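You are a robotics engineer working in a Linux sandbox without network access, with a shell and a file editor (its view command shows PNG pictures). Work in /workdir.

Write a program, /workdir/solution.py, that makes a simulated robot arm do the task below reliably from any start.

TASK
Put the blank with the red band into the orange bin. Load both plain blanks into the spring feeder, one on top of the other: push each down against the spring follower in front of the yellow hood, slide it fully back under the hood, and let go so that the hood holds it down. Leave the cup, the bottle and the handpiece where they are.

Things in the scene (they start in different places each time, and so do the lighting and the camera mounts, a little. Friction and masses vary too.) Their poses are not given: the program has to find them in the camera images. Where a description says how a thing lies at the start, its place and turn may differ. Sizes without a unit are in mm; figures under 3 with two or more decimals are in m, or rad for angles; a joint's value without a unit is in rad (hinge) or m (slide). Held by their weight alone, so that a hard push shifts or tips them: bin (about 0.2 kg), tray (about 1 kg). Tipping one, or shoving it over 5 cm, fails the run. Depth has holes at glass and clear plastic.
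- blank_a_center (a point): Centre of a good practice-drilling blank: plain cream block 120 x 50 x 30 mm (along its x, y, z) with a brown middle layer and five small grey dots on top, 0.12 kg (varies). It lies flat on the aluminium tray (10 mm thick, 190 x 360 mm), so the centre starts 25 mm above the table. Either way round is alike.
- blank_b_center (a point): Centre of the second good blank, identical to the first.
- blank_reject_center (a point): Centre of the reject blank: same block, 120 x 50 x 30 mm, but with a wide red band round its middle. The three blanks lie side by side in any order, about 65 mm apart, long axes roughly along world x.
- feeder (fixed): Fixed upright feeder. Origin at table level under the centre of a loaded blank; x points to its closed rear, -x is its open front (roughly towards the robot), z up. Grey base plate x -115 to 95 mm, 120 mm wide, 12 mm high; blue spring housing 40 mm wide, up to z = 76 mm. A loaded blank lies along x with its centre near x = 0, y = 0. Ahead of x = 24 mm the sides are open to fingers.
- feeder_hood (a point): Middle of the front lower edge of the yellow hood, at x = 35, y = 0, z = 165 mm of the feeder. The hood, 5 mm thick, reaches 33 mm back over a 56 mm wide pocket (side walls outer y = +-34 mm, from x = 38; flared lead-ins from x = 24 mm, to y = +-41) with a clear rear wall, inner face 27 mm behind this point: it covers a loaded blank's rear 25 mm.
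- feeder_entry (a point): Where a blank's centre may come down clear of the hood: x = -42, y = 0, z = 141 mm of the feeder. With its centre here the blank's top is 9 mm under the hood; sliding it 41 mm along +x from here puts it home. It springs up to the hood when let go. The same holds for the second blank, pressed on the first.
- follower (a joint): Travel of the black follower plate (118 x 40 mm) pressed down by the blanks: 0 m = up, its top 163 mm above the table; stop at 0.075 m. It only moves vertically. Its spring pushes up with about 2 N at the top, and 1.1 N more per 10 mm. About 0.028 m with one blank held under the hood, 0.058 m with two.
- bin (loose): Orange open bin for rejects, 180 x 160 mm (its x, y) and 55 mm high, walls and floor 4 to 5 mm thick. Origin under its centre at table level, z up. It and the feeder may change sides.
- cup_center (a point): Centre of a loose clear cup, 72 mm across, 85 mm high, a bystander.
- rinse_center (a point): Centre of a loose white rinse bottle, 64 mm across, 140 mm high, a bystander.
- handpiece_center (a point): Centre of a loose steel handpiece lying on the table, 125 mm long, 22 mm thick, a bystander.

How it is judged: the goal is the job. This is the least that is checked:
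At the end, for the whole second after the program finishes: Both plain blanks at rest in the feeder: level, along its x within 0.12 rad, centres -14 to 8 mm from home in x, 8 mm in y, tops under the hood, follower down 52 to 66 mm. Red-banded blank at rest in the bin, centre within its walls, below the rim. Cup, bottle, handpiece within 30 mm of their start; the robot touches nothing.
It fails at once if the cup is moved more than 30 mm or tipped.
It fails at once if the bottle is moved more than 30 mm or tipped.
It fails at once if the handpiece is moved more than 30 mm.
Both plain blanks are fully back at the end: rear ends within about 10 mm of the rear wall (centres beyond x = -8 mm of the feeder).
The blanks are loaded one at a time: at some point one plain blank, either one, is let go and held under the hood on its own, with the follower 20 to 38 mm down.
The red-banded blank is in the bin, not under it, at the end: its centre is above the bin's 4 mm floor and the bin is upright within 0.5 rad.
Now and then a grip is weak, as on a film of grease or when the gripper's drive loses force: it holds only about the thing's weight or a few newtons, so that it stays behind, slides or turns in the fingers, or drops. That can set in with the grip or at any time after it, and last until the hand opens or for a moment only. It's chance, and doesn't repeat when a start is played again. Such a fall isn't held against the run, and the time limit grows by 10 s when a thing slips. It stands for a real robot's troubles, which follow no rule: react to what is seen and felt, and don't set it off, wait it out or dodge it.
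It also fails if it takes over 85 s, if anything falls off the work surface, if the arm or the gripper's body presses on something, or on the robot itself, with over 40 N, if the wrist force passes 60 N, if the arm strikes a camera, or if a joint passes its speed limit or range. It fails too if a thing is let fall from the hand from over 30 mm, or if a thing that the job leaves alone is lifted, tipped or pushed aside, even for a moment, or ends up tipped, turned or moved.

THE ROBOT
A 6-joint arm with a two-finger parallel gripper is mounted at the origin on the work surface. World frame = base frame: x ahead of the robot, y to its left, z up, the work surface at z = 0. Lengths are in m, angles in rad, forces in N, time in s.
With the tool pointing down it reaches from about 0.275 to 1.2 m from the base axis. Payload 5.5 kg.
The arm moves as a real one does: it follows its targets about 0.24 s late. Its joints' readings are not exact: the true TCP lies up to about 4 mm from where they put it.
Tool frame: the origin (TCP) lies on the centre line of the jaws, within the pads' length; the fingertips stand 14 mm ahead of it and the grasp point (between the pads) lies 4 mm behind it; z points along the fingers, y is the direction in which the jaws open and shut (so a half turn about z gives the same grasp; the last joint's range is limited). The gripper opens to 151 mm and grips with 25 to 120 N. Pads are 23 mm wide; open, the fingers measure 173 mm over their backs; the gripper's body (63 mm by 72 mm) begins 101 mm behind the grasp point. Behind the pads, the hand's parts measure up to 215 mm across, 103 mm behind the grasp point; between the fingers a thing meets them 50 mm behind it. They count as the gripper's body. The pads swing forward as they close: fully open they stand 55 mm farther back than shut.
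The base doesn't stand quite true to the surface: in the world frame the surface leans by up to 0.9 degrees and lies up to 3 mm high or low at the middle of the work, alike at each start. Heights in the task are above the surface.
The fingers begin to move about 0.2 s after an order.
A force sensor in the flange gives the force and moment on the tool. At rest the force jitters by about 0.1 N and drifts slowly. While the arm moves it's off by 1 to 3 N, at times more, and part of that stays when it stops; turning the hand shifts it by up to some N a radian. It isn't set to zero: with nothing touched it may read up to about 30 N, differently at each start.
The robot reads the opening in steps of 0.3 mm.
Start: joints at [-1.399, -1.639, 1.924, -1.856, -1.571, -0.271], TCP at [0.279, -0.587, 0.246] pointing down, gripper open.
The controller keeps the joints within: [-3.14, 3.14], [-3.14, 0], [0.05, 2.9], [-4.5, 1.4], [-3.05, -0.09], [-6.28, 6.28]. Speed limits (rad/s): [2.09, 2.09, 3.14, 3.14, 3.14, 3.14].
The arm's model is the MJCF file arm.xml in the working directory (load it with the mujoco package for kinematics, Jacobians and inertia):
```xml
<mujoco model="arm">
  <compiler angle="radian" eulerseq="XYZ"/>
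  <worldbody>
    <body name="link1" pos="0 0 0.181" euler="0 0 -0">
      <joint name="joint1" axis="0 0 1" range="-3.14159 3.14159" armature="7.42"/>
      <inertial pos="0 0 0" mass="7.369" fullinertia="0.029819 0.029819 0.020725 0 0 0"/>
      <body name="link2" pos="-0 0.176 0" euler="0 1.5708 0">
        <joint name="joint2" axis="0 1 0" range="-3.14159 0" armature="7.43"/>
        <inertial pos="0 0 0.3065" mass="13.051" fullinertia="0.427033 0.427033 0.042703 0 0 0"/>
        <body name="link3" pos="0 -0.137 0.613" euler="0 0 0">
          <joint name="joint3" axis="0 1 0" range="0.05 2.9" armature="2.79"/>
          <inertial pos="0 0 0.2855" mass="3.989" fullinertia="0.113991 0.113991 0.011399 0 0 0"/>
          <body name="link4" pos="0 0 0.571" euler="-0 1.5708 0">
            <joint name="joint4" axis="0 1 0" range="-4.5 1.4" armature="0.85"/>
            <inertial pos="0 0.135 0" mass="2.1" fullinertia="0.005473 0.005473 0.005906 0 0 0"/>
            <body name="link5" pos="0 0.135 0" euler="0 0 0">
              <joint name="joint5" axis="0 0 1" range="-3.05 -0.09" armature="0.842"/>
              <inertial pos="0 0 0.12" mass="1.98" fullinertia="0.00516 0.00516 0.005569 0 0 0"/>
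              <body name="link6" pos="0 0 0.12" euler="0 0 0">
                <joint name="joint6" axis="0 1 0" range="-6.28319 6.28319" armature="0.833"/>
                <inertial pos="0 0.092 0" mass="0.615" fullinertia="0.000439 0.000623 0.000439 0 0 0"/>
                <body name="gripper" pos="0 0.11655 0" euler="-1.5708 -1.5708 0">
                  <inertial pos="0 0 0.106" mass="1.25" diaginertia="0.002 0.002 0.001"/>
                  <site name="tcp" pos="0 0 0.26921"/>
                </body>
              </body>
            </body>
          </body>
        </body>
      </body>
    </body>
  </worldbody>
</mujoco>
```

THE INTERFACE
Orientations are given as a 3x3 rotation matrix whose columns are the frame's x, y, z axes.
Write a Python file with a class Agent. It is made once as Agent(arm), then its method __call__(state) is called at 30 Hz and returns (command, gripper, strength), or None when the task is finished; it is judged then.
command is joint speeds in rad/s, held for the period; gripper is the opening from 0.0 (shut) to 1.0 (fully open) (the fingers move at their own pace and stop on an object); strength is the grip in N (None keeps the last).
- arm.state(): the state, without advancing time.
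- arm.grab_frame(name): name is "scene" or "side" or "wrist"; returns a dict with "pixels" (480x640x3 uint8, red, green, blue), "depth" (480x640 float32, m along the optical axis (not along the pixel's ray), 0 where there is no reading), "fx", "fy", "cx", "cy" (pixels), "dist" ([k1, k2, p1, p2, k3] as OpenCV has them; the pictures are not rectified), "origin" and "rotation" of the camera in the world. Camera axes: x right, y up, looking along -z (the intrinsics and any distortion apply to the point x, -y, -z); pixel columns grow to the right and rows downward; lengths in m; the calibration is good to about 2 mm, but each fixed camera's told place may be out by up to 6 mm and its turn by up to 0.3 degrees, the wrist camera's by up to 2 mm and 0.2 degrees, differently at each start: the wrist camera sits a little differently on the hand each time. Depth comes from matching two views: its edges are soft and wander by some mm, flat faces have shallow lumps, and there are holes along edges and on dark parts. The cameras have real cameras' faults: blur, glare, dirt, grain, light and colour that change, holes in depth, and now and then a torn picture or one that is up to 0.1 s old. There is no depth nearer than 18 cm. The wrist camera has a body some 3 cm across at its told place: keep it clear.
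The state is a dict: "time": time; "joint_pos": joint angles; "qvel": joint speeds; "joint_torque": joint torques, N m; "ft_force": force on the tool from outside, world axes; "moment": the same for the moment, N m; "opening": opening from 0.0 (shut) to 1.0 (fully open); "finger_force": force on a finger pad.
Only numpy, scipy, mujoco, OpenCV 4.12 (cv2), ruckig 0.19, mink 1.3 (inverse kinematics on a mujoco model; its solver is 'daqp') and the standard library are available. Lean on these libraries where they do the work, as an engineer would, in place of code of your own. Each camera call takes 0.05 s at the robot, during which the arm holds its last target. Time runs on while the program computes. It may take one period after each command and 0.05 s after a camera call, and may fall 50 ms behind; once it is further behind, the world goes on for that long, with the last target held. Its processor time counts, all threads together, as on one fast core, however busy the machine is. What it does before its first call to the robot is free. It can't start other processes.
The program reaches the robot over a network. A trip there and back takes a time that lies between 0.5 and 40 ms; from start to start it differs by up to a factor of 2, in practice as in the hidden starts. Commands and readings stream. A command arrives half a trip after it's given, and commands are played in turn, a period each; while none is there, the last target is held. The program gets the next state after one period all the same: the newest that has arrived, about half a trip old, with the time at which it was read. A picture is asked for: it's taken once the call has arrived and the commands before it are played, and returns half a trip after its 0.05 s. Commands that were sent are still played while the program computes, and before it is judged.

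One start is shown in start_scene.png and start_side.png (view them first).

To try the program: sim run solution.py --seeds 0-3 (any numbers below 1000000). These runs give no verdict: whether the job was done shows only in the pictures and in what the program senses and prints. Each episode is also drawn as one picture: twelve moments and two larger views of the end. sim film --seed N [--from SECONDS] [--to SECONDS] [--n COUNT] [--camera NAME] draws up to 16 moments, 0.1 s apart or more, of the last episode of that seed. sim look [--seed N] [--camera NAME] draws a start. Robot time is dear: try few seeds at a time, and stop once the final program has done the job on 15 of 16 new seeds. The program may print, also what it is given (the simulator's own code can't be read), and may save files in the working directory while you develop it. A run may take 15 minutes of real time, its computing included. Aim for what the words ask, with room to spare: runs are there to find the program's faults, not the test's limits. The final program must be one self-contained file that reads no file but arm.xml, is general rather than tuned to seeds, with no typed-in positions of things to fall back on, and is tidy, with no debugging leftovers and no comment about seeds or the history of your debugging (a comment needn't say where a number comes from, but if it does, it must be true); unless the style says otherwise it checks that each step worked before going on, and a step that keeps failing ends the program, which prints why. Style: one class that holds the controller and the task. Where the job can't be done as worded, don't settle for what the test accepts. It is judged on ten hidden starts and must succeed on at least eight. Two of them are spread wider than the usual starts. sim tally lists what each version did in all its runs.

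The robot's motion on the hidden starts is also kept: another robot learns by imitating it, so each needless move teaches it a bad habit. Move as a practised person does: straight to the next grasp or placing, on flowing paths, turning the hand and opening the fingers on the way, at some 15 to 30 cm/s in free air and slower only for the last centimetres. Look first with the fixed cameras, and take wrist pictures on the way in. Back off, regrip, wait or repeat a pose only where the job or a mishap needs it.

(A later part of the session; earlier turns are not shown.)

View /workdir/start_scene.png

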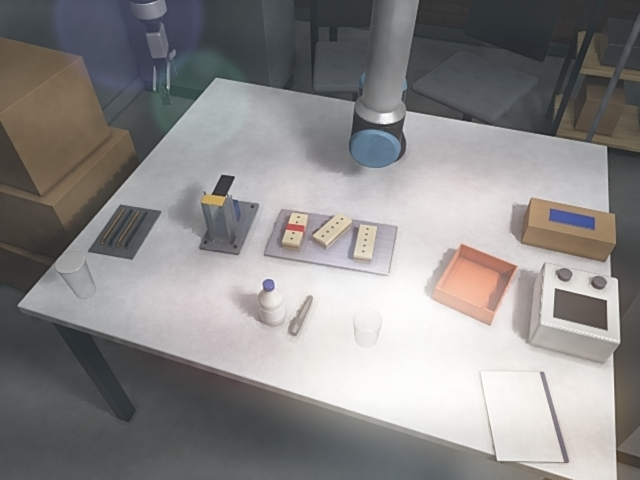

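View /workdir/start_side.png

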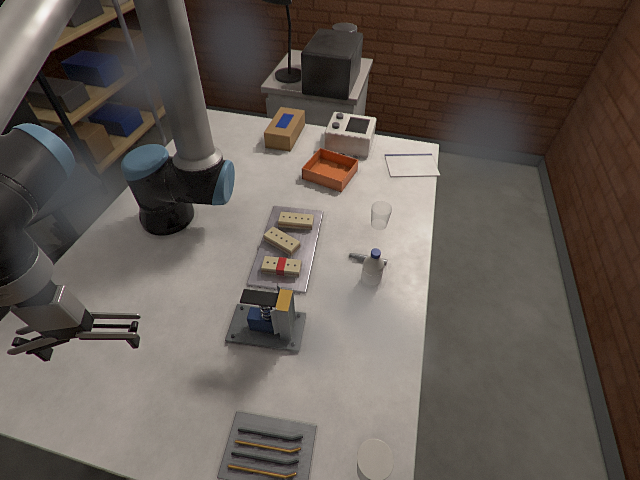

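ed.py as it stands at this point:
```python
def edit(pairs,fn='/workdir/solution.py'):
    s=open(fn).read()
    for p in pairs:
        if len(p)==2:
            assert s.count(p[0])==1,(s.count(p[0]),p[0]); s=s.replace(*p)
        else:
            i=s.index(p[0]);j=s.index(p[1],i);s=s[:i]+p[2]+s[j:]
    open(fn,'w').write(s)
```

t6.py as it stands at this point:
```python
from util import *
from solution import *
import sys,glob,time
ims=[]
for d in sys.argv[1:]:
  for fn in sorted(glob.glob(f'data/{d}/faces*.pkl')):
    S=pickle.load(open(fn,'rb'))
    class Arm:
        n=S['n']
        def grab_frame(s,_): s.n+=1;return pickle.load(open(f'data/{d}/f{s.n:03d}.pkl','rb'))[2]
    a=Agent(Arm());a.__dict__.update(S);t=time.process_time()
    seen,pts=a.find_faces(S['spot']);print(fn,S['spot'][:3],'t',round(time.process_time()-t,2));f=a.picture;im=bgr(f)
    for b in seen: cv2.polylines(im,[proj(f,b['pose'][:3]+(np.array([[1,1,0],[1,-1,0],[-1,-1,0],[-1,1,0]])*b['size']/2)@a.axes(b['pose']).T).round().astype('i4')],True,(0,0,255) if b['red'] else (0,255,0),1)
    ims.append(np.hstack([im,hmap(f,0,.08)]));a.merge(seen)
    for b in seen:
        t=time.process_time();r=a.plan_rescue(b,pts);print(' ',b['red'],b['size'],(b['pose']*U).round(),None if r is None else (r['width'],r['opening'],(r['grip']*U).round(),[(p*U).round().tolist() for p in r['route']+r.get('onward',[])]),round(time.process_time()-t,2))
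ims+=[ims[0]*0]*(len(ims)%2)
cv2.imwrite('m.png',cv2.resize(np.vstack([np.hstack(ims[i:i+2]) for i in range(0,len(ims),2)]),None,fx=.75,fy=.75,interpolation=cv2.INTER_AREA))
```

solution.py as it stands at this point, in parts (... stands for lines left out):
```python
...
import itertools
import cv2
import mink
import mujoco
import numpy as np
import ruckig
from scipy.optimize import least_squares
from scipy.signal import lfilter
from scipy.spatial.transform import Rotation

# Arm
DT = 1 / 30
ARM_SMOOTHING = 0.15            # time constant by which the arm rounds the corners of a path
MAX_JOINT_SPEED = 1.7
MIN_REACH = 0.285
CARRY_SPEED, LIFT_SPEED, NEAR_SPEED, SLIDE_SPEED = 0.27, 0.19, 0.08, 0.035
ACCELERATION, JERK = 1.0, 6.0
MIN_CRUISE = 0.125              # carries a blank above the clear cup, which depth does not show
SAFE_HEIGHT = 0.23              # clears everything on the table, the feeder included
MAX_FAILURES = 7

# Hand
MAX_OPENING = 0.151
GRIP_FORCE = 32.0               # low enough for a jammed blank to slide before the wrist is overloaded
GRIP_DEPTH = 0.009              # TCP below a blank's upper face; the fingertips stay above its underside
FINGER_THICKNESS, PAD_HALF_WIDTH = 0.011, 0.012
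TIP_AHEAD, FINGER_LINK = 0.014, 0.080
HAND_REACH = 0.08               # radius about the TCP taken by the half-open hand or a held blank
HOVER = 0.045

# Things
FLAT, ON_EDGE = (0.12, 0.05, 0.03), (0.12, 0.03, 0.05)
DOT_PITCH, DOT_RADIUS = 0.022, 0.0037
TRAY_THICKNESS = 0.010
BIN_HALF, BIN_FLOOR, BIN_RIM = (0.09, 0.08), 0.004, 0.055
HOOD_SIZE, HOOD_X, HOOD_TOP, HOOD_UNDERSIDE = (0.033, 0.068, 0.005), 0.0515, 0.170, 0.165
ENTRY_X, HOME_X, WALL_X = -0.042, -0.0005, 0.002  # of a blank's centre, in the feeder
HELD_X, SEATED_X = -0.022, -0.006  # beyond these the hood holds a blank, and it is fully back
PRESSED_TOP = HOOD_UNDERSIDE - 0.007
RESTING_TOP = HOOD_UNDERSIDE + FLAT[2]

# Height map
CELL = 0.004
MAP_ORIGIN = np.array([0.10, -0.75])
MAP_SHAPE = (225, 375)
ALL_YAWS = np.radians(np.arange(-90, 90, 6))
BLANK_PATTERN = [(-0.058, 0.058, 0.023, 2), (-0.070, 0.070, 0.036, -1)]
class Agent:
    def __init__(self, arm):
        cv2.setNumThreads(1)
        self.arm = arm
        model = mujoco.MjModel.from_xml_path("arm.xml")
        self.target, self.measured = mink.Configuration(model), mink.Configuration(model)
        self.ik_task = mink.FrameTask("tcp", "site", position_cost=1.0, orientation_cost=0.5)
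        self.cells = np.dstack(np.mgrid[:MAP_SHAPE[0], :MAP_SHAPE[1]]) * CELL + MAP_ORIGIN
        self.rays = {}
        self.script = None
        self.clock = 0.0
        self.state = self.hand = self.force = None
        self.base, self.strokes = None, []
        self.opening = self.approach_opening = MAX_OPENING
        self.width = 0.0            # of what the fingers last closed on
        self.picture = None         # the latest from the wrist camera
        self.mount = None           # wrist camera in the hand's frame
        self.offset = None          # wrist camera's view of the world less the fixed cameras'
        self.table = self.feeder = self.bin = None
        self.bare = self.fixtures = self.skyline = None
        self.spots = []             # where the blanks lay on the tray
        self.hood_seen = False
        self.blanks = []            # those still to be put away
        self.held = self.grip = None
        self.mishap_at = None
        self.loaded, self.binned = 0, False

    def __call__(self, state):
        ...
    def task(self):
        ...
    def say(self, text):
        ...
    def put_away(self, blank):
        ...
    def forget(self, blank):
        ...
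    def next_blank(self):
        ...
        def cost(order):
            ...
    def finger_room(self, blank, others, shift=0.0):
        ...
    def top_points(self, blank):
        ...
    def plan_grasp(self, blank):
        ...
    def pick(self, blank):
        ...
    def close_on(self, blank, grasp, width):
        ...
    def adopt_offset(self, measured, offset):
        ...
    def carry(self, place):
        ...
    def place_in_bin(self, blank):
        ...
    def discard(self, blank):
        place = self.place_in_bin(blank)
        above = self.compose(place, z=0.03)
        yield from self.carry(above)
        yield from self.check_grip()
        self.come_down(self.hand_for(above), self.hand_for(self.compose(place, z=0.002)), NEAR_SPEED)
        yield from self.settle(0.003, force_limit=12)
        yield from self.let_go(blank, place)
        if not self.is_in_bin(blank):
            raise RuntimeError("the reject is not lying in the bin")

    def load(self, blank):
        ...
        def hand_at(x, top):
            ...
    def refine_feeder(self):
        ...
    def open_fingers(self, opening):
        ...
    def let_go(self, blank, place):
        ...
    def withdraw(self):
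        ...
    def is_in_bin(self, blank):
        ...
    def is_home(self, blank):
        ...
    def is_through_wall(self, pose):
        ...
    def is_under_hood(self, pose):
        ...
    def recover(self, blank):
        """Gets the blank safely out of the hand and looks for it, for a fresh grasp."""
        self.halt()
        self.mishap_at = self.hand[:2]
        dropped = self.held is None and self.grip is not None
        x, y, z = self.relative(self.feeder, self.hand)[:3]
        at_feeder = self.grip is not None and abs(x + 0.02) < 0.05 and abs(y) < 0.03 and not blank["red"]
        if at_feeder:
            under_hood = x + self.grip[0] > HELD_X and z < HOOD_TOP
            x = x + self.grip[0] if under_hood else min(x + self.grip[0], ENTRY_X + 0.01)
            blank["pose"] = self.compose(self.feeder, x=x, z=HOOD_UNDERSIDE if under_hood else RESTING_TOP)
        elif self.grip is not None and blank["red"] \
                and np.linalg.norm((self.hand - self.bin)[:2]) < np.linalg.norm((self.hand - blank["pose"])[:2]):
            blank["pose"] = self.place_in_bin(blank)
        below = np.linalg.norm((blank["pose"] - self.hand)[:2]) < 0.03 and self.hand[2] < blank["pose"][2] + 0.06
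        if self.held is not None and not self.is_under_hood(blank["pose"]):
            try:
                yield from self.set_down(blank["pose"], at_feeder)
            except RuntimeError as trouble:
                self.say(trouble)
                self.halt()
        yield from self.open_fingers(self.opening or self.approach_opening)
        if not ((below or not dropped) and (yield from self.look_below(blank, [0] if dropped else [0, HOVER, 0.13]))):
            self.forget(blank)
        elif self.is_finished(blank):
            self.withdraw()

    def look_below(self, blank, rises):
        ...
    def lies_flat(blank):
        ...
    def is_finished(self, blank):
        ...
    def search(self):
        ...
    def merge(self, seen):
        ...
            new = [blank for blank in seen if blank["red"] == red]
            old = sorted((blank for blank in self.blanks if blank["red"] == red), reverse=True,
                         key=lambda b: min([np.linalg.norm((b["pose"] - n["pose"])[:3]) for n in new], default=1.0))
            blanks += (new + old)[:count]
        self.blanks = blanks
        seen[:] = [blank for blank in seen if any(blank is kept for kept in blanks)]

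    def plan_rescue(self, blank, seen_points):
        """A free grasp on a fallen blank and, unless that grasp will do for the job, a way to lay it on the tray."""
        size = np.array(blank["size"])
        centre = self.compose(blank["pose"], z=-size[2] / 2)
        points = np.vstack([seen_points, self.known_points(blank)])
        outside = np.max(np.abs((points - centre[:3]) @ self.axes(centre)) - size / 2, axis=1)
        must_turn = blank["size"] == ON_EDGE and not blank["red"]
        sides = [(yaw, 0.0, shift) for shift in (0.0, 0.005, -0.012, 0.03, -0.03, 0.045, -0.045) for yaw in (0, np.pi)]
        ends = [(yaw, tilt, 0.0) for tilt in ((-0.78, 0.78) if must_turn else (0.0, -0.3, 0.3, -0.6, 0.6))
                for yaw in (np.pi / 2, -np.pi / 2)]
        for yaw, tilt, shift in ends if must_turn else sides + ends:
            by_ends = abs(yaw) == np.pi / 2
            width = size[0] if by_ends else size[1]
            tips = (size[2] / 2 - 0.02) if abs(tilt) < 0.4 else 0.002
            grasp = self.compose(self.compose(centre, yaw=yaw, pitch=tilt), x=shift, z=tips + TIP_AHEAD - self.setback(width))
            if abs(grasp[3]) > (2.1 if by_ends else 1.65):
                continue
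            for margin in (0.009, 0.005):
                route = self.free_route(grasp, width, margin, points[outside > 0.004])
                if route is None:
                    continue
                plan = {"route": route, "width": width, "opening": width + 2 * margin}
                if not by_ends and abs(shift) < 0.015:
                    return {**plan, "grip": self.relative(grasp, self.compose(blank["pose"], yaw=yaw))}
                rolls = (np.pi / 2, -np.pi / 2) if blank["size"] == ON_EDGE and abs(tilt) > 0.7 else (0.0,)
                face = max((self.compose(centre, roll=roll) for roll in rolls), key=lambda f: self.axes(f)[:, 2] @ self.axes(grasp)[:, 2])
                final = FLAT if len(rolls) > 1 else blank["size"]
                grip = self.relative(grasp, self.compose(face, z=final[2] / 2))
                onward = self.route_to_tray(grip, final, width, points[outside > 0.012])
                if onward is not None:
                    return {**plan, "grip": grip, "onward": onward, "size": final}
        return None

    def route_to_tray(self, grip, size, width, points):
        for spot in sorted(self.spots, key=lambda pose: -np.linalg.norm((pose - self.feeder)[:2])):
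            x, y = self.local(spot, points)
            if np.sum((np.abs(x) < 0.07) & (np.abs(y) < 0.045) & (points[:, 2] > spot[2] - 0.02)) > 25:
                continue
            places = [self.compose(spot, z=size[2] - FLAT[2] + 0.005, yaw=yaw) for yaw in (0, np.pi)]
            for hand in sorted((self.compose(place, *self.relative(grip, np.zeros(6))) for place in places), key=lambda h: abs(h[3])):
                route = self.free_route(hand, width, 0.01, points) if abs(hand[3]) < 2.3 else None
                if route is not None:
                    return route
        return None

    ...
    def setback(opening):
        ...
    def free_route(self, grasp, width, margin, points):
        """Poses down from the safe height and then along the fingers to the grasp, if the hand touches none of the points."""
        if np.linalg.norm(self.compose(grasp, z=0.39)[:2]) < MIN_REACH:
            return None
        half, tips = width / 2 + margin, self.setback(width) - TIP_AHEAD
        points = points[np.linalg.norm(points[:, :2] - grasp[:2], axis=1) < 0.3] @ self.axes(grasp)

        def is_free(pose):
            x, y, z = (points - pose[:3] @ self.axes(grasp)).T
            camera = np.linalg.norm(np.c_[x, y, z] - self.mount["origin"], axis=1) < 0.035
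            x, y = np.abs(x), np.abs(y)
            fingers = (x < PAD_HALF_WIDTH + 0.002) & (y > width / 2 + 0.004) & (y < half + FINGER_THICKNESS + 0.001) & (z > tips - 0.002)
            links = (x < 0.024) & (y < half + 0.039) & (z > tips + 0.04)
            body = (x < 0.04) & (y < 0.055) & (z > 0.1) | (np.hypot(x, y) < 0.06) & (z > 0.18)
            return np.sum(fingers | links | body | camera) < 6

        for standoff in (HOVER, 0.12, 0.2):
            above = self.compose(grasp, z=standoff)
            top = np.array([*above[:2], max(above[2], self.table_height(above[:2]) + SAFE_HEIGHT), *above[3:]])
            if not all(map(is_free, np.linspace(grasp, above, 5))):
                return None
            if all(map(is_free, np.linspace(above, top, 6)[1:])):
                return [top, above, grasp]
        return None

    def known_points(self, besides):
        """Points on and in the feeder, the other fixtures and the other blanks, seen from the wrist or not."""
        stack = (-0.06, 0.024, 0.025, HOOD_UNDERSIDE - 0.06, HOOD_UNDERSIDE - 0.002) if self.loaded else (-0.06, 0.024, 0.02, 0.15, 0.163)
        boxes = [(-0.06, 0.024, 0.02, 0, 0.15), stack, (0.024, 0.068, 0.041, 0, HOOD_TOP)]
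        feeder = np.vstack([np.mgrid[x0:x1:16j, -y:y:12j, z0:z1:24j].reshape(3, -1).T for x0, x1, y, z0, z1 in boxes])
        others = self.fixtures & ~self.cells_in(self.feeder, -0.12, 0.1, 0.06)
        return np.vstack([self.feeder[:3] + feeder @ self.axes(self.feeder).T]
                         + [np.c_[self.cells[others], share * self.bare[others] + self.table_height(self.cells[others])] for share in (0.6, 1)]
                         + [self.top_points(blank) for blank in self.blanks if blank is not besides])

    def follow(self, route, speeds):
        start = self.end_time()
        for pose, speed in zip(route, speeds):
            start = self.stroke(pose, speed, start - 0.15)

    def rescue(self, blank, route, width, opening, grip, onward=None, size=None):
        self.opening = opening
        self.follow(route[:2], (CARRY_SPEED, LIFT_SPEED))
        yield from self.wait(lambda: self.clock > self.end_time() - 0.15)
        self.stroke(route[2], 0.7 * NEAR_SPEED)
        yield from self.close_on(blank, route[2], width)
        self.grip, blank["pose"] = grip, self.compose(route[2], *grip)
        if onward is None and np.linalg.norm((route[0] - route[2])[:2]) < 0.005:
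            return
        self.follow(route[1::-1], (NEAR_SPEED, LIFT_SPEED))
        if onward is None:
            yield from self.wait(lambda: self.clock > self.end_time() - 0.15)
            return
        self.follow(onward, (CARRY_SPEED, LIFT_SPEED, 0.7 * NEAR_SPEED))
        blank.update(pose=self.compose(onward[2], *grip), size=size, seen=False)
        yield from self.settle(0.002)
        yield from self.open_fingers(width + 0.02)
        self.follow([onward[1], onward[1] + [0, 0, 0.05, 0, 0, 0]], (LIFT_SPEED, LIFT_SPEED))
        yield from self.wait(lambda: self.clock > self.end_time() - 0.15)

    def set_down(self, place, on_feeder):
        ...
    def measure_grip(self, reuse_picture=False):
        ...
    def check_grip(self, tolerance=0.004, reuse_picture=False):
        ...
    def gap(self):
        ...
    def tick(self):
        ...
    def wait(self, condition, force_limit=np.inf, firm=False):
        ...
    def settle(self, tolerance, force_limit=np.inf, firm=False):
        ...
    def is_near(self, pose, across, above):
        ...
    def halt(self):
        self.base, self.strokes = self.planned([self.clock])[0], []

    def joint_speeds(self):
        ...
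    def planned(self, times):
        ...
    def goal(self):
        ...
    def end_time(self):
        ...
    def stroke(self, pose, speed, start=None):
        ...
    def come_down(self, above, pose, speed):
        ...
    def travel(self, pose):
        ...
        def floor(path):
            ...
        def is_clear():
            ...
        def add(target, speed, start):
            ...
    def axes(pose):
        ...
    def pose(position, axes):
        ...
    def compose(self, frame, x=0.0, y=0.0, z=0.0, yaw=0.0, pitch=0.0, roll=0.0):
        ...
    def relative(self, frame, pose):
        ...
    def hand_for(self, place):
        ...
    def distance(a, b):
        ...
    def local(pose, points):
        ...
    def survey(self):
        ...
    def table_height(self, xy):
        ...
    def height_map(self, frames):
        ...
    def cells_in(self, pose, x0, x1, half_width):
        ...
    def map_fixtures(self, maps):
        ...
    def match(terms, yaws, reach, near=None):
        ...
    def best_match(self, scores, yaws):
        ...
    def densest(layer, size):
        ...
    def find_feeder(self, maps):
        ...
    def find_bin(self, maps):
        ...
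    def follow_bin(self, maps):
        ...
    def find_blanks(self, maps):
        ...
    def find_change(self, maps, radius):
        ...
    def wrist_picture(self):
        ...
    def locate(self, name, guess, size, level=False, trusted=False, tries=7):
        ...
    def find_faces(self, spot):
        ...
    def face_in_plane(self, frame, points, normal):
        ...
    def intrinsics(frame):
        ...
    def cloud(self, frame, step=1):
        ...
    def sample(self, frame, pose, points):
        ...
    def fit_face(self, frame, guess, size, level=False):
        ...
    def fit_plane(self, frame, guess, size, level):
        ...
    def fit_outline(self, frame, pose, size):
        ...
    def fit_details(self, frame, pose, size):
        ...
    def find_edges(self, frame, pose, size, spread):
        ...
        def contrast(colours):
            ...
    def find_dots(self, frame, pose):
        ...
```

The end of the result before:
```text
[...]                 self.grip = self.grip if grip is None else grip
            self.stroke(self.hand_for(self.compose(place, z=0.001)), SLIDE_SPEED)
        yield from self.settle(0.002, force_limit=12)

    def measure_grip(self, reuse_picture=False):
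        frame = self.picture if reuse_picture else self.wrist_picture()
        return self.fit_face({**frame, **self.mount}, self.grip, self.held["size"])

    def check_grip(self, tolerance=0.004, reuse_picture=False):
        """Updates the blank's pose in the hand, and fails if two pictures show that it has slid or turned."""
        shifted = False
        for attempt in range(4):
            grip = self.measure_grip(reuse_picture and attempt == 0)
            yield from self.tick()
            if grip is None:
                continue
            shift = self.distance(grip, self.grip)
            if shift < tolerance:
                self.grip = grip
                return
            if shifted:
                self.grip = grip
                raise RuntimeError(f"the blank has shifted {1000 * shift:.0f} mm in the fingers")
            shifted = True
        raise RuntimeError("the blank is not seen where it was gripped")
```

```bash
cd /workdir; python - <<'E'
from ed import edit
edit([
("        self.base, self.strokes = self.planned([self.clock])[0], []\n","        \"\"\"Ends the path where it has got to, without coming down any further.\"\"\"\n        self.base, self.strokes = self.planned([self.clock])[0], []\n        self.base[2] = max(self.base[2], self.hand[2])\n"),
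("self.settle(0.003, force_limit=12)\n        yield from self.let_go","self.settle(0.003, force_limit=12, firm=True)\n        yield from self.let_go"),
("GRIP_FORCE = 32.0               # low enough for a jammed blank to slide before the wrist is overloaded","GRIP_FORCE = 32.0"),
("= 0.27, 0.19, 0.08, 0.035","= 0.25, 0.18, 0.08, 0.035"),
("TIP_AHEAD, FINGER_LINK = 0.014, 0.080","TIP_AHEAD = 0.014               # fingertips ahead of the TCP when shut\nFINGER_LINK = 0.080             # radius on which the pads swing"),
("HOVER = 0.045","HOVER = 0.045                   # height above a grasp by which the approach is corrected"),
("FLAT, ON_EDGE = (0.12, 0.05, 0.03), (0.12, 0.03, 0.05)","FLAT, ON_EDGE = (0.12, 0.05, 0.03), (0.12, 0.03, 0.05)  # a blank's length, width and height as it lies"),
("PRESSED_TOP = HOOD_UNDERSIDE - 0.007\nRESTING_TOP = HOOD_UNDERSIDE + FLAT[2]","PRESSED_TOP = HOOD_UNDERSIDE - 0.007\nRESTING_TOP = HOOD_UNDERSIDE + FLAT[2]  # of a blank lying loose on the follower or on the first blank"),
("        self.bare = self.fixtures = self.skyline = None\n","        self.bare = None            # heights of the table without the blanks\n        self.fixtures = None        # cells taken by things higher than a blank\n        self.skyline = None         # highest thing within the hand's reach of each cell\n"),
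("        self.held = self.grip = None\n","        self.held = self.grip = None  # the blank in the fingers, and its pose in the hand's frame\n"),
('    def plan_rescue(self','    def route_to_tray','''    def plan_rescue(self, blank, seen_points):
        """A free grasp on a fallen blank and, unless that grasp will do for the job, a way to lay it on the tray."""
        size = blank["size"]
        centre = self.compose(blank["pose"], z=-size[2] / 2)
        points = np.vstack([seen_points, self.known_points(blank)])
        outside = np.max(np.abs((points - centre[:3]) @ self.axes(centre)) - np.array(size) / 2, axis=1)
        # A plain blank on its edge is taken by its ends at a slant, and laid down at the opposite slant.
        must_turn = size == ON_EDGE and not blank["red"]
        shifts = () if must_turn else (0.0, 0.005, -0.012, 0.03, -0.03, 0.045, -0.045)
        tilts = (-np.pi / 4, np.pi / 4) if must_turn else (0.0, -0.3, 0.3, -0.6, 0.6)
        options = [(size[1], yaw, 0.0, shift) for shift in shifts for yaw in (0, np.pi)]
        options += [(size[0], yaw, tilt, 0.0) for tilt in tilts for yaw in (np.pi / 2, -np.pi / 2)]
        for (width, yaw, tilt, shift), margin in itertools.product(options, (0.009, 0.005)):
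            by_sides = width == size[1]
            tips = size[2] / 2 - 0.02 if abs(tilt) < 0.4 else 0.002
            aim = self.compose(centre, yaw=yaw, pitch=tilt)
            grasp = self.compose(aim, x=shift, z=tips + TIP_AHEAD - self.setback(width))
            if abs(grasp[3]) > (1.65 if by_sides else 2.1):
                continue
            route = self.free_route(grasp, width, margin, points[outside > 0.004])
            if route is None:
                continue
            plan = {"route": route, "width": width, "opening": width + 2 * margin}
            if by_sides and abs(shift) < 0.015:
                return {**plan, "grip": self.relative(grasp, self.compose(blank["pose"], yaw=yaw))}
            upright, final = centre, size
            if must_turn:
                turned = [self.compose(centre, roll=roll) for roll in (np.pi / 2, -np.pi / 2)]
                upright, final = max(turned, key=lambda pose: self.axes(pose)[:, 2] @ self.axes(grasp)[:, 2]), FLAT
            grip = self.relative(grasp, self.compose(upright, z=final[2] / 2))
            onward = self.route_to_tray(grip, final, width, points[outside > 0.012])
            if onward is not None:
                return {**plan, "grip": grip, "onward": onward, "size": final}
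        return None

'''),
('''            for hand in sorted((self.compose(place, *self.relative(grip, np.zeros(6))) for place in places), key=lambda h: abs(h[3])):
''','''            hands = [self.compose(place, *self.relative(grip, np.zeros(6))) for place in places]
            for hand in sorted(hands, key=lambda pose: abs(pose[3])):
'''),
('    def route_to_tray(self, grip, size, width, points):\n','    def route_to_tray(self, grip, size, width, points):\n        """A free route that lays the gripped blank on one of the tray\'s vacated spots."""\n'),
('"""Poses down from the safe height and then along the fingers to the grasp, if the hand touches none of the points."""','"""Poses down from the safe height and along the fingers to the grasp, or None if points are in the way."""'),
('''            fingers = (x < PAD_HALF_WIDTH + 0.002) & (y > width / 2 + 0.004) & (y < half + FINGER_THICKNESS + 0.001) & (z > tips - 0.002)
''','''            beside = (y > width / 2 + 0.004) & (y < half + FINGER_THICKNESS + 0.001)
            fingers = (x < PAD_HALF_WIDTH + 0.002) & beside & (z > tips - 0.002)
'''),
('        stack = (-0.06','    def follow(self','''        boxes = [(-0.06, 0.024, 0.02, 0, HOOD_UNDERSIDE - 0.002), (0.024, 0.068, 0.041, 0, HOOD_TOP)]
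        if self.loaded:
            boxes.append((-0.06, 0.024, FLAT[1] / 2, HOOD_UNDERSIDE - FLAT[2], HOOD_UNDERSIDE - 0.002))
        feeder = np.vstack([np.mgrid[x0:x1:16j, -y:y:12j, z0:z1:24j].reshape(3, -1).T for x0, x1, y, z0, z1 in boxes])
        others = self.fixtures & ~self.cells_in(self.feeder, -0.12, 0.1, 0.06)
        xy = self.cells[others]
        return np.vstack([self.feeder[:3] + feeder @ self.axes(self.feeder).T]
                         + [np.c_[xy, self.table_height(xy) + share * self.bare[others]] for share in (0.6, 1)]
                         + [self.top_points(blank) for blank in self.blanks if blank is not besides])

'''),
('grip, onward=None, size=None):\n','grip, onward=None, size=None):\n        """Takes up a fallen blank; with an onward route, lays it on the tray for an ordinary pick."""\n'),
('''        if not ((below or not dropped) and (yield from self.look_below(blank, [0] if dropped else [0, HOVER, 0.13]))):
''','''        rises = [0, HOVER, 0.13] if not dropped else [0] if below else []
        if not (yield from self.look_below(blank, rises)):
'''),
])
E
awk 'length>120{print FILENAME":"NR": "$0}' solution.py; OMP_NUM_THREADS=1 python t6.py r9572791828 r9572873017 r9424163127 | cut -c1-200;  sed -n '/--- motion/,$p' solution.py
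```

```text
solution.py:309:         return x > SEATED_X and abs(y) < 0.006 and abs(top - HOOD_UNDERSIDE) < 0.012 and max(abs(yaw), abs(pitch)) < 0.09
solution.py:586:         """Runs on until the condition holds; stops short if the force changes by over the limit or a firm grip fails."""
solution.py:593:                 raise RuntimeError(f"the hand met {push:.0f} N of resistance" if push > force_limit else "the grip has gone weak")
solution.py:643:         wish.max_velocity, wish.max_acceleration, wish.max_jerk = [speed / length], [ACCELERATION / length], [JERK / length]
solution.py:668:             at_ends = [np.linalg.norm((path - end)[:, [0, 1, 3]] * [1, 1, 0.06], axis=1) < 0.004 for end in (origin, pose)]
solution.py:778:         heights[self.cells_in(self.feeder, -0.06, 0.068, 0.022) | self.cells_in(self.feeder, 0.024, 0.068, 0.041)] = HOOD_TOP
solution.py:828:                  (np.clip(maps["height"] / 0.05, 0, 1), [(-x - 0.004, x + 0.004, y + 0.004, 1), (0.01 - x, x - 0.01, y - 0.01, -1)])]
solution.py:869:         change &= (np.linalg.norm(self.cells, axis=2) > MIN_REACH) & (np.linalg.norm(self.cells - self.mishap_at, axis=2) < radius)
solution.py:901:         frame = {**frames[-1], "depth": np.ma.median(np.ma.masked_equal([f["depth"] for f in frames], 0), axis=0).filled(0)}
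solution.py:904:         left = points[(points[:, 2] > self.table_height(points[:, :2]) + 0.02) & (np.linalg.norm(points[:, :2] - spot[:2], axis=1) < 0.17)
solution.py:925:             inside = np.abs((left - self.compose(blank["pose"], z=-blank["size"][2] / 2)[:3]) @ self.axes(blank["pose"]))
solution.py:936:         flat, _ = self.best_match(self.match([(layer, BLANK_PATTERN)], ALL_YAWS, 0.08, self.densest(layer, 15)), ALL_YAWS)
solution.py:949:         colour, beyond = self.sample(frame, pose, np.dstack([*np.mgrid[-0.054:0.054:37j, -0.01:0.01:9j], np.zeros((37, 9))]))
solution.py:953:         return {"pose": pose, "size": size, "seen": True, "red": bool(np.median(redness[16:21]) - np.median(redness) > 0.08)}
solution.py:957:         return np.array([[frame["fx"], 0, frame["cx"]], [0, frame["fy"], frame["cy"]], [0, 0, 1]]), np.array(frame["dist"])
solution.py:1012:         layers = np.dstack([(np.abs(beyond) < 0.003) - 0.5 * (beyond > 0.004), cv2.dilate(spots, None)]).astype(np.float32)
data/r9572791828/faces12.pkl [ 0.488  -0.0976  0.0355] t 0.18
  False (0.12, 0.03, 0.05) [495. -89.  55. -18.  -0.   0.] (0.12, 0.13799999999999998, array([-11.,   0.,  22., -90.,  -0.,  45.]), [[487.0, -112.0, 225.0, 72.0, -45.0, -0.0], [487.0, -112.0, 54.0, 72
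  False (0.12, 0.05, 0.03) [517.  39.  34.  -5.   0.  -0.] (0.05, 0.068, array([-0., -0., 10.,  0.,  0.,  0.]), [[517.0, 39.0, 225.0, -5.0, 0.0, -0.0], [517.0, 39.0, 69.0, -5.0, 0.0, -0.0], [517.0, 39
data/r9572791828/faces7.pkl [0.1209 0.7119 0.0166] t 0.35
data/r9572873017/faces25.pkl [ 0.4272 -0.4209  0.0476] t 0.12
  False (0.12, 0.03, 0.05) [ 445. -415.   56.   19.   -0.   -0.] (0.12, 0.13799999999999998, array([-11.,   0.,  22.,  90.,   0., -45.]), [[437.0, -392.0, 223.0, -71.0, -45.0, 0.0], [437.0, -392.0, 55
data/r9424163127/faces30.pkl [ 0.5702 -0.1802  0.0216] t 0.12
  True (0.12, 0.05, 0.03) [ 567. -183.   26.   -4.   -0.   -0.] (0.12, 0.13799999999999998, array([ 8., -0., 23., 90.,  0., 34.]), [[569.0, -164.0, 226.0, -94.0, -34.0, 0.0], [569.0, -164.0, 39.0, -94
data/r9424163127/faces37.pkl [ 0.5454 -0.0837  0.0318] t 0.11
  True (0.12, 0.05, 0.03) [548. -80.  36.   6.  -0.  -0.] (0.05, 0.068, array([ 0., -0., 10.,  0.,  0.,  0.]), [[548.0, -80.0, 226.0, 6.0, -0.0, -0.0], [548.0, -80.0, 71.0, 6.0, -0.0, -0.0], [548.0, -
data/r9424163127/faces8.pkl [0.5478 0.0404 0.0522] t 0.25
  False (0.12, 0.05, 0.03) [521. 157.  36.  16.  -0.   0.] (0.05, 0.068, array([ 0., -0., 10.,  0.,  0.,  0.]), [[521.0, 157.0, 226.0, 16.0, -0.0, 0.0], [521.0, 157.0, 71.0, 16.0, -0.0, 0.0], [521.0, 
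  False (0.12, 0.05, 0.03) [561.  49.  66.  28.  -0.   0.] (0.05, 0.068, array([-0.,  0., 10.,  0.,  0., -0.]), [[561.0, 49.0, 226.0, 28.0, -0.0, 0.0], [561.0, 49.0, 101.0, 28.0, -0.0, 0.0], [561.0, 4
    # ------------------------------------------------------------------ motion

    def gap(self):
        return self.state["opening"] * MAX_OPENING

    def tick(self):
        yield
        if self.held is not None and self.gap() < self.width - 0.008:
            self.held = None
            raise RuntimeError("the blank has slipped out of the fingers")

    def wait(self, condition, force_limit=np.inf, firm=False):
        """Runs on until the condition holds; stops short if the force changes by over the limit or a firm grip fails."""
        start_force, deadline = self.force, max(self.clock, self.end_time()) + 2.0
        while not condition():
            yield from self.tick()
            push = np.linalg.norm(self.force - start_force)
            if push > force_limit or firm and self.state["finger_force"] < 0.6 * GRIP_FORCE:
                self.base, self.strokes = self.hand.copy(), []
                raise RuntimeError(f"the hand met {push:.0f} N of resistance" if push > force_limit else "the grip has gone weak")
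            if self.clock > deadline:
                raise RuntimeError("the arm did not arrive")

    def settle(self, tolerance, force_limit=np.inf, firm=False):
        yield from self.wait(lambda: self.clock > self.end_time() - 0.1
                             and self.distance(self.hand, self.goal()) < tolerance, force_limit, firm)

    def is_near(self, pose, across, above):
        return self.distance(self.hand * [1, 1, 0, 1, 1, 1], pose * [1, 1, 0, 1, 1, 1]) < across \
            and self.hand[2] < pose[2] + above

    def halt(self):
        """Ends the path where it has got to, without coming down any further."""
        self.base, self.strokes = self.planned([self.clock])[0], []
        self.base[2] = max(self.base[2], self.hand[2])

    def joint_speeds(self):
        while self.strokes and self.strokes[0][0] + self.strokes[0][2].duration < self.clock - 1.0:
            self.base = self.base + self.strokes.pop(0)[1]
        pose = self.planned([self.clock])[0]
        turn = mink.SO3.from_matrix(self.axes(pose) * [1, -1, -1])
        self.ik_task.set_target(mink.SE3.from_rotation_and_translation(turn, pose[:3]))
        before = self.target.q
        for _ in range(2):
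            self.target.integrate_inplace(mink.solve_ik(self.target, [self.ik_task], DT, "daqp", 1e-8), DT)
        speeds = (self.target.q - before) / DT
        speeds /= max(1.0, np.abs(speeds).max() / MAX_JOINT_SPEED)
        self.target.update(before + speeds * DT)
        return speeds

    def planned(self, times):
        """The path is a sum of straight strokes; where they overlap in time it curves."""
        poses = np.tile(self.base, (len(times), 1))
        for start, delta, profile in self.strokes:
            poses += np.outer([profile.at_time(min(max(t - start, 0), profile.duration))[0][0] for t in times], delta)
        return poses

    def goal(self):
        return self.base + sum(delta for _, delta, _ in self.strokes)

    def end_time(self):
        return max((start + profile.duration for start, _, profile in self.strokes), default=0.0)

    def stroke(self, pose, speed, start=None):
        """Adds a stroke from the present goal to the pose and returns the time at which it ends."""
        delta = np.asarray(pose) - self.goal()
        length = max(np.linalg.norm(delta[:3]), 0.22 * np.abs(delta[3:]).max(), 1e-4)
        wish, profile = ruckig.InputParameter(1), ruckig.Trajectory(1)
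        wish.target_position = [1.0]
        wish.max_velocity, wish.max_acceleration, wish.max_jerk = [speed / length], [ACCELERATION / length], [JERK / length]
        ruckig.Ruckig(1).calculate(wish, profile)
        start = self.clock if start is None else max(start, self.clock)
        self.strokes.append((start, delta, profile))
        return start + profile.duration

    def come_down(self, above, pose, speed):
        """Corrects the approach to a pose above, and flows on down from there."""
        arrival = self.end_time()
        corrected = self.stroke(above, LIFT_SPEED)
        self.stroke(pose, speed, max(arrival - 0.3, corrected - 0.3))

    def travel(self, pose):
        """Up, across and down, each stroke starting as early as the things on the table allow."""
        origin = self.goal()
        hang = 0.024 if self.held is None else self.held["size"][2] - self.grip[2] + 0.016

        def floor(path):
            cell = np.clip(np.round((path[:, :2] - MAP_ORIGIN) / CELL).astype(int), 0, np.array(MAP_SHAPE) - 1)
            return self.skyline[cell[:, 0], cell[:, 1]] + self.table_height(path[:, :2]) + hang

        def is_clear():
            path = self.planned(np.arange(self.clock - 15 * DT, self.end_time() + 0.5, DT))
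            share = DT / (DT + ARM_SMOOTHING)
            path = path[0] + lfilter([share], [1, share - 1], path - path[0], axis=0)
            at_ends = [np.linalg.norm((path - end)[:, [0, 1, 3]] * [1, 1, 0.06], axis=1) < 0.004 for end in (origin, pose)]
            return np.all(((path[:, 2] > floor(path) - 0.002) | at_ends[0] | at_ends[1])[15:])

        def add(target, speed, start):
            latest = max(self.end_time(), self.clock) + 0.3
            while True:
                end = self.stroke(target, speed, start)
                if start >= latest or is_clear():
                    return end
                self.strokes.pop()
                start += 0.08

        if np.linalg.norm((pose - origin)[:2]) < 0.015:
            self.stroke(pose, NEAR_SPEED)
            return
        cruise = max(floor(np.linspace(origin, pose, 40)).max(), MIN_CRUISE, pose[2], origin[2])
        self.stroke([*origin[:2], cruise, *origin[3:]], LIFT_SPEED)
        arrival = add([*pose[:2], cruise, *pose[3:]], CARRY_SPEED, self.clock)
        add(pose, LIFT_SPEED, max(self.clock, arrival - (cruise - pose[2]) / LIFT_SPEED - 0.1))

    # ------------------------------------------------------------------ poses

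    @staticmethod
    def axes(pose):
        return Rotation.from_euler("ZYX", pose[3:]).as_matrix()

    @staticmethod
    def pose(position, axes):
        return np.r_[position, Rotation.from_matrix(axes).as_euler("ZYX")]

    def compose(self, frame, x=0.0, y=0.0, z=0.0, yaw=0.0, pitch=0.0, roll=0.0):
        axes = self.axes(frame)
        return self.pose(frame[:3] + axes @ [x, y, z], axes @ self.axes([x, y, z, yaw, pitch, roll]))

    def relative(self, frame, pose):
        axes = self.axes(frame)
        return self.pose(axes.T @ (pose - frame)[:3], axes.T @ self.axes(pose))

    def hand_for(self, place):
        """The hand's pose that brings the gripped blank to the place."""
        return self.compose(place, *self.relative(self.grip, np.zeros(6)))

    @staticmethod
    def distance(a, b):
        """How far the poses are apart, with a turn counted by the way it moves a blank's end."""
        return max(np.linalg.norm((a - b)[:3]), 0.06 * np.abs((a - b)[3:]).max())

    @staticmethod
    def local(pose, points):
        """Points of the plan view in the pose's own x and y."""
        u, v = points[..., 0] - pose[0], points[..., 1] - pose[1]
        return u * np.cos(pose[3]) + v * np.sin(pose[3]), v * np.cos(pose[3]) - u * np.sin(pose[3])

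    # ------------------------------------------------------------------ fixed cameras

    def survey(self):
        frame = self.wrist_picture()
        axes = self.axes(self.hand)
        self.mount = {"origin": axes.T @ (frame["origin"] - self.hand[:3]), "rotation": axes.T @ frame["rotation"]}
        frames = []
        for _ in range(4):
            frames = frames[-2:] + [self.arm.grab_frame(name) for name in ("scene", "side")]
            maps = self.height_map(frames)
            self.table = maps["table"]
            self.feeder, self.bin, self.blanks = self.find_feeder(maps), self.find_bin(maps), self.find_blanks(maps)
            if self.feeder is not None and self.bin is not None \
                    and sorted(blank["red"] for blank in self.blanks) == [False, False, True]:
                self.spots = [blank["pose"].copy() for blank in self.blanks]
                self.map_fixtures(maps)
                return
            yield
        raise RuntimeError("the fixed cameras do not show the feeder, the bin, two plain blanks and a red-banded one")

    def table_height(self, xy):
        return xy @ self.table[:2] + self.table[2]

    def height_map(self, frames):
        """Plan views of height above the table and of colour, each camera levelled on the table."""
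        sums, planes = np.zeros((np.prod(MAP_SHAPE), 7)), []
        for frame in frames:
            points, rgb = self.cloud(frame)
            cell = np.round((points[:, :2] - MAP_ORIGIN) / CELL).astype(int)
            keep = np.all((cell >= 0) & (cell < MAP_SHAPE), axis=1) & (np.abs(points[:, 2] - 0.09) < 0.13)
            points, rgb, cell = points[keep], rgb[keep] + 1.0, cell[keep]
            basis = np.c_[points[:, :2], np.ones(len(points))]
            sample, z = basis[::15], points[::15, 2]
            plane = np.array([0, 0, np.median(z)])
            for tolerance in (0.015, 0.008, 0.006, 0.006):
                on_table = np.abs(sample @ plane - z) < tolerance
                plane = np.linalg.lstsq(sample[on_table], z[on_table], rcond=None)[0]
            planes.append(plane)
            h = points[:, 2] - basis @ plane
            r, g, b = (rgb / np.median(rgb[::15][on_table], axis=0)).T
            top = np.abs(h - HOOD_UNDERSIDE) < 0.018
            layers = None, h, (r - g) / (r + g), (g - b) / (g + b), top, top & (g > 1.3 * b) & (r > g), h > 0.183
            index = np.ravel_multi_index(cell.T, MAP_SHAPE)
            for k, layer in enumerate(layers):
                sums[:, k] += np.bincount(index, layer, len(sums))
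        sums = sums.reshape(*MAP_SHAPE, -1).astype(np.float32)
        sums = cv2.GaussianBlur(sums, (0, 0), 0.7) + 0.05 * cv2.GaussianBlur(sums, (0, 0), 2.5)
        means = np.moveaxis(sums[..., 1:] / np.maximum(sums[..., :1], 1e-4), 2, 0).copy()
        return dict(zip(("height", "red", "yellow", "top", "hood", "over_top"), means), table=np.mean(planes, axis=0))

    def cells_in(self, pose, x0, x1, half_width):
        x, y = self.local(pose, self.cells)
        return (x > x0) & (x < x1) & (np.abs(y) < half_width)

    def map_fixtures(self, maps):
        """Marks what stands on the table besides the blanks, and the height that the hand must clear."""
        heights = cv2.medianBlur(maps["height"], 5)
        heights[self.cells_in(self.feeder, -0.06, 0.068, 0.022) | self.cells_in(self.feeder, 0.024, 0.068, 0.041)] = HOOD_TOP
        walls = self.cells_in(self.bin, -BIN_HALF[0], BIN_HALF[0], BIN_HALF[1]) \
            & ~self.cells_in(self.bin, 0.008 - BIN_HALF[0], BIN_HALF[0] - 0.008, BIN_HALF[1] - 0.008)
        heights[walls] = BIN_RIM
        self.fixtures = heights > 0.05
        self.bare = heights.copy()
        for spot in self.spots:
< truncated lines 241-309 >
... redness = np.median(maps["red"][core & ~band])
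            if np.all(np.abs(np.percentile(heights[core], [15, 85]) - top) < 0.009) and redness < 0.13:
                blanks.append({"pose": self.compose(pose, z=top), "size": FLAT, "seen": False,
                               "red": bool(maps["red"][band].mean() - redness > 0.08)})
        return blanks

    def find_change(self, maps, radius):
        """Where, near the last mishap, most has come to stand above the bare table and the known blanks."""
        expected = cv2.dilate(self.bare, np.ones((5, 5), np.uint8))
        for blank in self.blanks:
            top = blank["pose"][2] - self.table_height(blank["pose"][:2])
            expected[self.cells_in(blank["pose"], -0.07, 0.07, 0.035)] = top
        if self.binned:
            expected[self.cells_in(self.bin, -BIN_HALF[0], BIN_HALF[0], BIN_HALF[1])] = BIN_RIM
        on_feeder = (maps["over_top"] > 0.3) & self.cells_in(self.feeder, -0.12, 0.12, 0.08)
        change = (maps["height"] > expected + 0.013) & (maps["height"] < 0.11) | on_feeder
        change &= (np.linalg.norm(self.cells, axis=2) > MIN_REACH) & (np.linalg.norm(self.cells - self.mishap_at, axis=2) < radius)
        change = cv2.morphologyEx(change.astype(np.uint8), cv2.MORPH_OPEN, np.ones((3, 3), np.uint8)).astype(np.float32)
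        blob = (change > 0) & (np.linalg.norm(self.cells - self.cells[tuple(self.densest(change, 15))], axis=2) < 0.08)
        if blob.sum() < 25:
            return None
        xy = self.cells[blob].mean(axis=0)
        height = RESTING_TOP if on_feeder[blob].mean() > 0.5 else maps["height"][blob].mean()
        return np.array([*xy, self.table_height(xy) + height, 0, 0, 0])

    # ------------------------------------------------------------------ wrist camera

    def wrist_picture(self):
        self.picture = self.arm.grab_frame("wrist")
        return self.picture

    def locate(self, name, guess, size, level=False, trusted=False, tries=7):
        """Takes pictures until two fits agree, since one may be torn or old; a trusted guess counts as one."""
        fits = [guess] if trusted else []
        for _ in range(tries):
            pose = self.fit_face(self.wrist_picture(), guess, size, level)
            yield from self.tick()
            if pose is not None and (level or not self.is_through_wall(pose)):
                if any(self.distance(pose, earlier) < 0.003 for earlier in fits):
                    return pose
                fits.append(pose)
            for _ in range(2):
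                yield from self.tick()
        raise RuntimeError(f"the wrist camera does not find the {name}")

    def find_faces(self, spot):
        """With the hand at rest: the blanks around the spot, however they lie, and all the points seen."""
        frames = [self.wrist_picture() for _ in range(3)]
        frame = {**frames[-1], "depth": np.ma.median(np.ma.masked_equal([f["depth"] for f in frames], 0), axis=0).filled(0)}
        points = self.cloud(frame, 3)[0]
        points = points[points[:, 2] < self.hand[2] - 0.015]
        left = points[(points[:, 2] > self.table_height(points[:, :2]) + 0.02) & (np.linalg.norm(points[:, :2] - spot[:2], axis=1) < 0.17)
                      & (points[:, 2] < spot[2] + 0.07)]
        blanks, rng = [], np.random.default_rng(0)
        for _ in range(60):
            if len(left) < 100:
                break
            distance = np.linalg.norm(left - left[rng.integers(len(left))], axis=1)
            patch = left[distance < 0.012]
            centre = patch.mean(axis=0)
            _, spread, basis = np.linalg.svd(patch - centre, full_matrices=False)
            if len(patch) < 25 or spread[2] > 0.0008 * np.sqrt(len(patch)) or abs(basis[2, 2]) < 0.65:
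                continue
            for radius in (0.03, 0.07, 0.13):
                on_plane = (np.abs((left - centre) @ basis[2]) < 0.0025) & (distance < radius)
                centre = left[on_plane].mean(axis=0)
                basis = np.linalg.svd(left[on_plane] - centre, full_matrices=False)[2]
            normal = basis[2] * np.sign(basis[2, 2])
            blank = self.face_in_plane(frame, left[on_plane], normal) if normal[2] > 0.65 else None
            if blank is None:
                left = left[~on_plane | (distance > 0.04)]
                continue
            inside = np.abs((left - self.compose(blank["pose"], z=-blank["size"][2] / 2)[:3]) @ self.axes(blank["pose"]))
            left = left[np.any(inside > np.array(blank["size"]) / 2 + 0.005, axis=1)]
            if not self.is_under_hood(blank["pose"]):
                blanks.append(blank)
        return blanks, points

    def face_in_plane(self, frame, points, normal):
        """The blank whose upper face best covers these points of one plane, if the picture bears it out."""
        cell = np.clip(np.round((points[:, :2] - MAP_ORIGIN) / CELL).astype(int), 0, np.array(MAP_SHAPE) - 1)
        layer = np.zeros(MAP_SHAPE, np.float32)
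        layer[cell[:, 0], cell[:, 1]] = 1
        flat, _ = self.best_match(self.match([(layer, BLANK_PATTERN)], ALL_YAWS, 0.08, self.densest(layer, 15)), ALL_YAWS)
        centre = points.mean(axis=0)
        flat[2] = centre[2] - normal[:2] @ (flat[:2] - centre[:2]) / normal[2]
        tilt = Rotation.align_vectors([normal], [[0, 0, 1]])[0].as_matrix()
        guess = self.pose(flat[:3], tilt @ self.axes(flat))
        x, y = ((points - guess[:3]) @ self.axes(guess))[:, :2].T
        y = y[(np.abs(x) < 0.05) & (np.abs(y) < 0.03)]
        if len(y) < 100:
            return None
        size = FLAT if np.ptp(np.percentile(y, [5, 95])) > 0.036 else ON_EDGE
        pose = self.fit_face(frame, self.compose(guess, y=np.median(y)), size)
        if pose is None or pose[2] - self.table_height(pose[:2]) < 0.7 * size[2]:
            return None
        colour, beyond = self.sample(frame, pose, np.dstack([*np.mgrid[-0.054:0.054:37j, -0.01:0.01:9j], np.zeros((37, 9))]))
        if np.mean(beyond > 0.004) > 0.08:
            return None
        redness = np.median((colour[..., 0] - colour[..., 1]) / (colour[..., 0] + colour[..., 1] + 1), axis=1)
        return {"pose": pose, "size": size, "seen": True, "red": bool(np.median(redness[16:21]) - np.median(redness) > 0.08)}

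    @staticmethod
    def intrinsics(frame):
        return np.array([[frame["fx"], 0, frame["cx"]], [0, frame["fy"], frame["cy"]], [0, 0, 1]]), np.array(frame["dist"])

    def cloud(self, frame, step=1):
        key = frame["fx"], step
        if key not in self.rays:
            pixels = np.dstack(np.meshgrid(np.arange(0.0, 640, step), np.arange(0.0, 480, step)))
            rays = cv2.undistortPoints(pixels.reshape(-1, 1, 2), *self.intrinsics(frame)).reshape(pixels.shape)
            self.rays[key] = np.dstack([rays[..., 0], -rays[..., 1], -np.ones(rays.shape[:2])])
        depth = frame["depth"][::step, ::step]
        valid = depth > 0
        points = (self.rays[key][valid] * depth[valid][:, None]) @ np.transpose(frame["rotation"]) + frame["origin"]
        return points, frame["pixels"][::step, ::step][valid]

    def sample(self, frame, pose, points):
        """Colour at a grid of the pose's points, and how far behind them a surface is seen (NaN without depth)."""
        seen = (pose[:3] + points @ self.axes(pose).T - frame["origin"]) @ frame["rotation"] * [1, -1, -1]
        pixels = cv2.projectPoints(seen.reshape(-1, 3), np.zeros(3), np.zeros(3), *self.intrinsics(frame))[0]
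        pixels = pixels.reshape(*points.shape[:2], 2).astype(np.float32)
        colour = cv2.remap(frame["pixels"], pixels, None, cv2.INTER_LINEAR, borderMode=cv2.BORDER_REPLICATE)
        depth = cv2.remap(frame["depth"], pixels, None, cv2.INTER_NEAREST)
        return colour.astype(np.float32), np.where(depth > 0, depth - seen[..., 2], np.nan)

    def fit_face(self, frame, guess, size, level=False):
        """Pose of a box's upper face near the guess, or None if the picture does not show it."""
        frame = {**frame, "pixels": cv2.GaussianBlur(frame["pixels"], (0, 0), 1.0)}
        pose = self.fit_plane(frame, guess, size, level)
        if pose is None:
            return None
        return self.fit_details(frame, self.fit_outline(frame, pose, size), size)

    def fit_plane(self, frame, guess, size, level):
        """Moves the guess onto the face's plane: the highest level one, or the best supported at any tilt."""
        points = (self.cloud(frame, 3)[0] - guess[:3]) @ self.axes(guess)
        points = points[np.all(np.abs(points) < [max(0.45 * size[0], 0.02), 0.4 * size[1], 0.024], axis=1)]
        if len(points) < 40:
            return None
        basis, z = np.c_[points[:, :2], np.ones(len(points))], points[:, 2]
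        if level:
            return self.compose(guess, z=np.median(z[np.abs(z - np.sort(z)[int(0.85 * len(z))]) < 0.002]))
        picks = np.random.default_rng(0).integers(len(z), size=(40, 3))
        planes = (np.linalg.pinv(basis[picks]) @ z[picks][..., None])[..., 0]
        plane = planes[(np.abs(planes @ basis.T - z) < 0.0012).sum(axis=1).argmax()]
        for _ in range(2):
            inliers = np.abs(basis @ plane - z) < 0.0015
            plane = np.linalg.lstsq(basis[inliers], z[inliers], rcond=None)[0]
        return self.compose(guess, z=plane[2], pitch=-np.arctan(plane[0]), roll=np.arctan(plane[1]))

    def fit_outline(self, frame, pose, size):
        """Shifts and turns the face within its plane to cover what the depth shows there, and any dots."""
        step, search, half = 0.002, 12, np.array(size[:2]) / 2
        nx, ny = ((half + 0.014) / step).astype(int) + search
        grid = np.dstack([*np.mgrid[-nx:nx + 1, -ny:ny + 1] * step, np.zeros((2 * nx + 1, 2 * ny + 1))])
        colour, beyond = self.sample(frame, pose, grid)
        rim = cv2.erode(colour[..., 0], cv2.circle(np.zeros((7, 7), np.uint8), (3, 3), 3, 1))
        spots = np.clip((rim - colour[..., 0] - 2) / (0.1 * rim + 2), 0, 1) * ~(np.abs(beyond) > 0.004)
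        layers = np.dstack([(np.abs(beyond) < 0.003) - 0.5 * (beyond > 0.004), cv2.dilate(spots, None)]).astype(np.float32)
        drift = np.hypot(*np.mgrid[-search:search + 1, -search:search + 1])
        matches = []
        for yaw in np.radians(np.arange(-16, 17, 2)):
            x, y = self.local([0, 0, 0, yaw], grid[search:-search, search:-search])
            inset = np.minimum(half[0] - np.abs(x), half[1] - np.abs(y))
            outline = np.clip(inset / step, -0.5, 0.5) * np.clip((inset + 0.007) / step, 0, 1)
            dots = (np.hypot(x - DOT_PITCH * np.round(x / DOT_PITCH), y) < 0.0025) * np.where(inset > 0.01, 12, -12)
            kernel = np.dstack([outline, dots * (size == FLAT)]).astype(np.float32)
            _, score, _, (j, i) = cv2.minMaxLoc(cv2.matchTemplate(layers, kernel, cv2.TM_CCORR) - 2.5 * drift)
            matches.append((score, (i - search) * step, (j - search) * step, yaw))
        _, x, y, yaw = max(matches)
        return self.compose(pose, x=x, y=y, yaw=yaw)

    def fit_details(self, frame, pose, size):
        """Settles the face on the picture's edges and dots; None unless these fix its place."""
        for spread in (0.0025, 0.0015):
            edges = self.find_edges(frame, pose, size, spread)
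            dots = self.find_dots(frame, pose) if size == FLAT else np.empty((0, 7))
            marks = np.vstack([edges, np.repeat(dots, 6, axis=0)])
            if len(marks) < 15:
                return None
            spots, normals, found = marks[:, :3], marks[:, 3:6], marks[:, 6]
            jacobian = np.c_[normals[:, :2], np.cross(spots, normals)[:, 2]]
            x, y, yaw = fit = least_squares(lambda v: np.r_[jacobian @ v - found, 0.1 * v[:2]], np.zeros(3),
                                            loss="soft_l1", f_scale=0.0004, x_scale=[1, 1, 20]).x
            pose = self.compose(pose, x=x, y=y, yaw=yaw)
        good = np.abs(jacobian @ fit - found) < 0.0012
        on_edges, on_dots = normals[:len(edges)][good[:len(edges)]], good[len(edges):].reshape(-1, 12).all(axis=1)
        outlined = min(np.sum(on_edges[:, 0] != 0), np.sum(on_edges[:, 1] < 0), np.sum(on_edges[:, 1] > 0)) >= 4
        return pose if (outlined or on_dots.sum() >= 3) and good.mean() > 0.65 else None

    def find_edges(self, frame, pose, size, spread):
        """Rows of a point on the face's outline, its outward normal and the offset at which the edge is seen."""
        half, unit = np.array(size[:2]) / 2, np.eye(3)
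        samples = [(unit[k] * side * half[k] + unit[1 - k] * along, unit[k] * side) for k in (0, 1) for side in (-1, 1)
                   for along in np.arange(0.005 - half[1 - k], half[1 - k] - 0.004, 0.003)]
        spots, normals = np.array(samples).transpose(1, 0, 2)
        offsets = np.linspace(-0.005, 0.005, 41)
        lines = spots[:, None] + normals[:, None] * offsets[:, None]

        def contrast(colours):
            return np.linalg.norm(np.gradient(cv2.GaussianBlur(colours, (5, 3), 1.0), axis=1), axis=2)

        colour, beyond = self.sample(frame, pose, lines)
        slope = contrast(colour)
        # Where a side face is in view, its lower edge must fit too, or it would be taken for the upper one.
        in_view = np.sum(((frame["origin"] - pose[:3]) @ self.axes(pose) - spots) * normals, axis=1) > 0
        if in_view.any():
            lower, _ = self.sample(frame, pose, lines[in_view] - size[2] * unit[2])
            slope[in_view] = np.sqrt(slope[in_view] * contrast(lower))
        peak = (slope * np.exp(-0.5 * (offsets / spread) ** 2)).argmax(axis=1)
        weight = (np.abs(np.arange(len(offsets)) - peak[:, None]) <= 4) * slope ** 2 + 1e-9
        distinct = slope[np.arange(len(peak)), peak] > 2 * np.percentile(slope, 25, axis=1) + 0.2
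        inside, outside, brightness = beyond[:, 3], beyond[:, -1], colour[:, 3, 0]
        on_face = np.abs(inside) < 0.003
        if on_face.any():
            on_face |= np.isnan(inside) & (brightness > 0.8 * np.median(brightness[on_face]))
        return np.c_[spots, normals, weight @ offsets / weight.sum(axis=1)][distinct & on_face & ~(outside < 0.003)]

    def find_dots(self, frame, pose):
        """Two rows like those of find_edges for each of the blank's dots that is seen."""
        patch = np.dstack([*np.mgrid[-14:15, -14:15] * 0.0005, np.zeros((29, 29))])
        radius = np.linalg.norm(patch, axis=2)
        rows = []
        for k in range(-2, 3):
            spot = np.array([k * DOT_PITCH, 0, 0])
            red = self.sample(frame, pose, spot + patch)[0][..., 0]
            rim, core = np.percentile(red[np.abs(radius - 0.0063) < 0.0005], 15), red[radius < DOT_RADIUS].mean()
            if core < 0.93 * rim:
                weight = np.clip((rim + core) / 2 - red, 0, (rim - core) / 4) * (radius < 0.0063)
                centre = np.average(patch.reshape(-1, 3), axis=0, weights=weight.ravel())
                rows += [[*spot, 1, 0, 0, centre[0]], [*spot, 0, 1, 0, centre[1]]]
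        return np.reshape(rows, (-1, 7))
```

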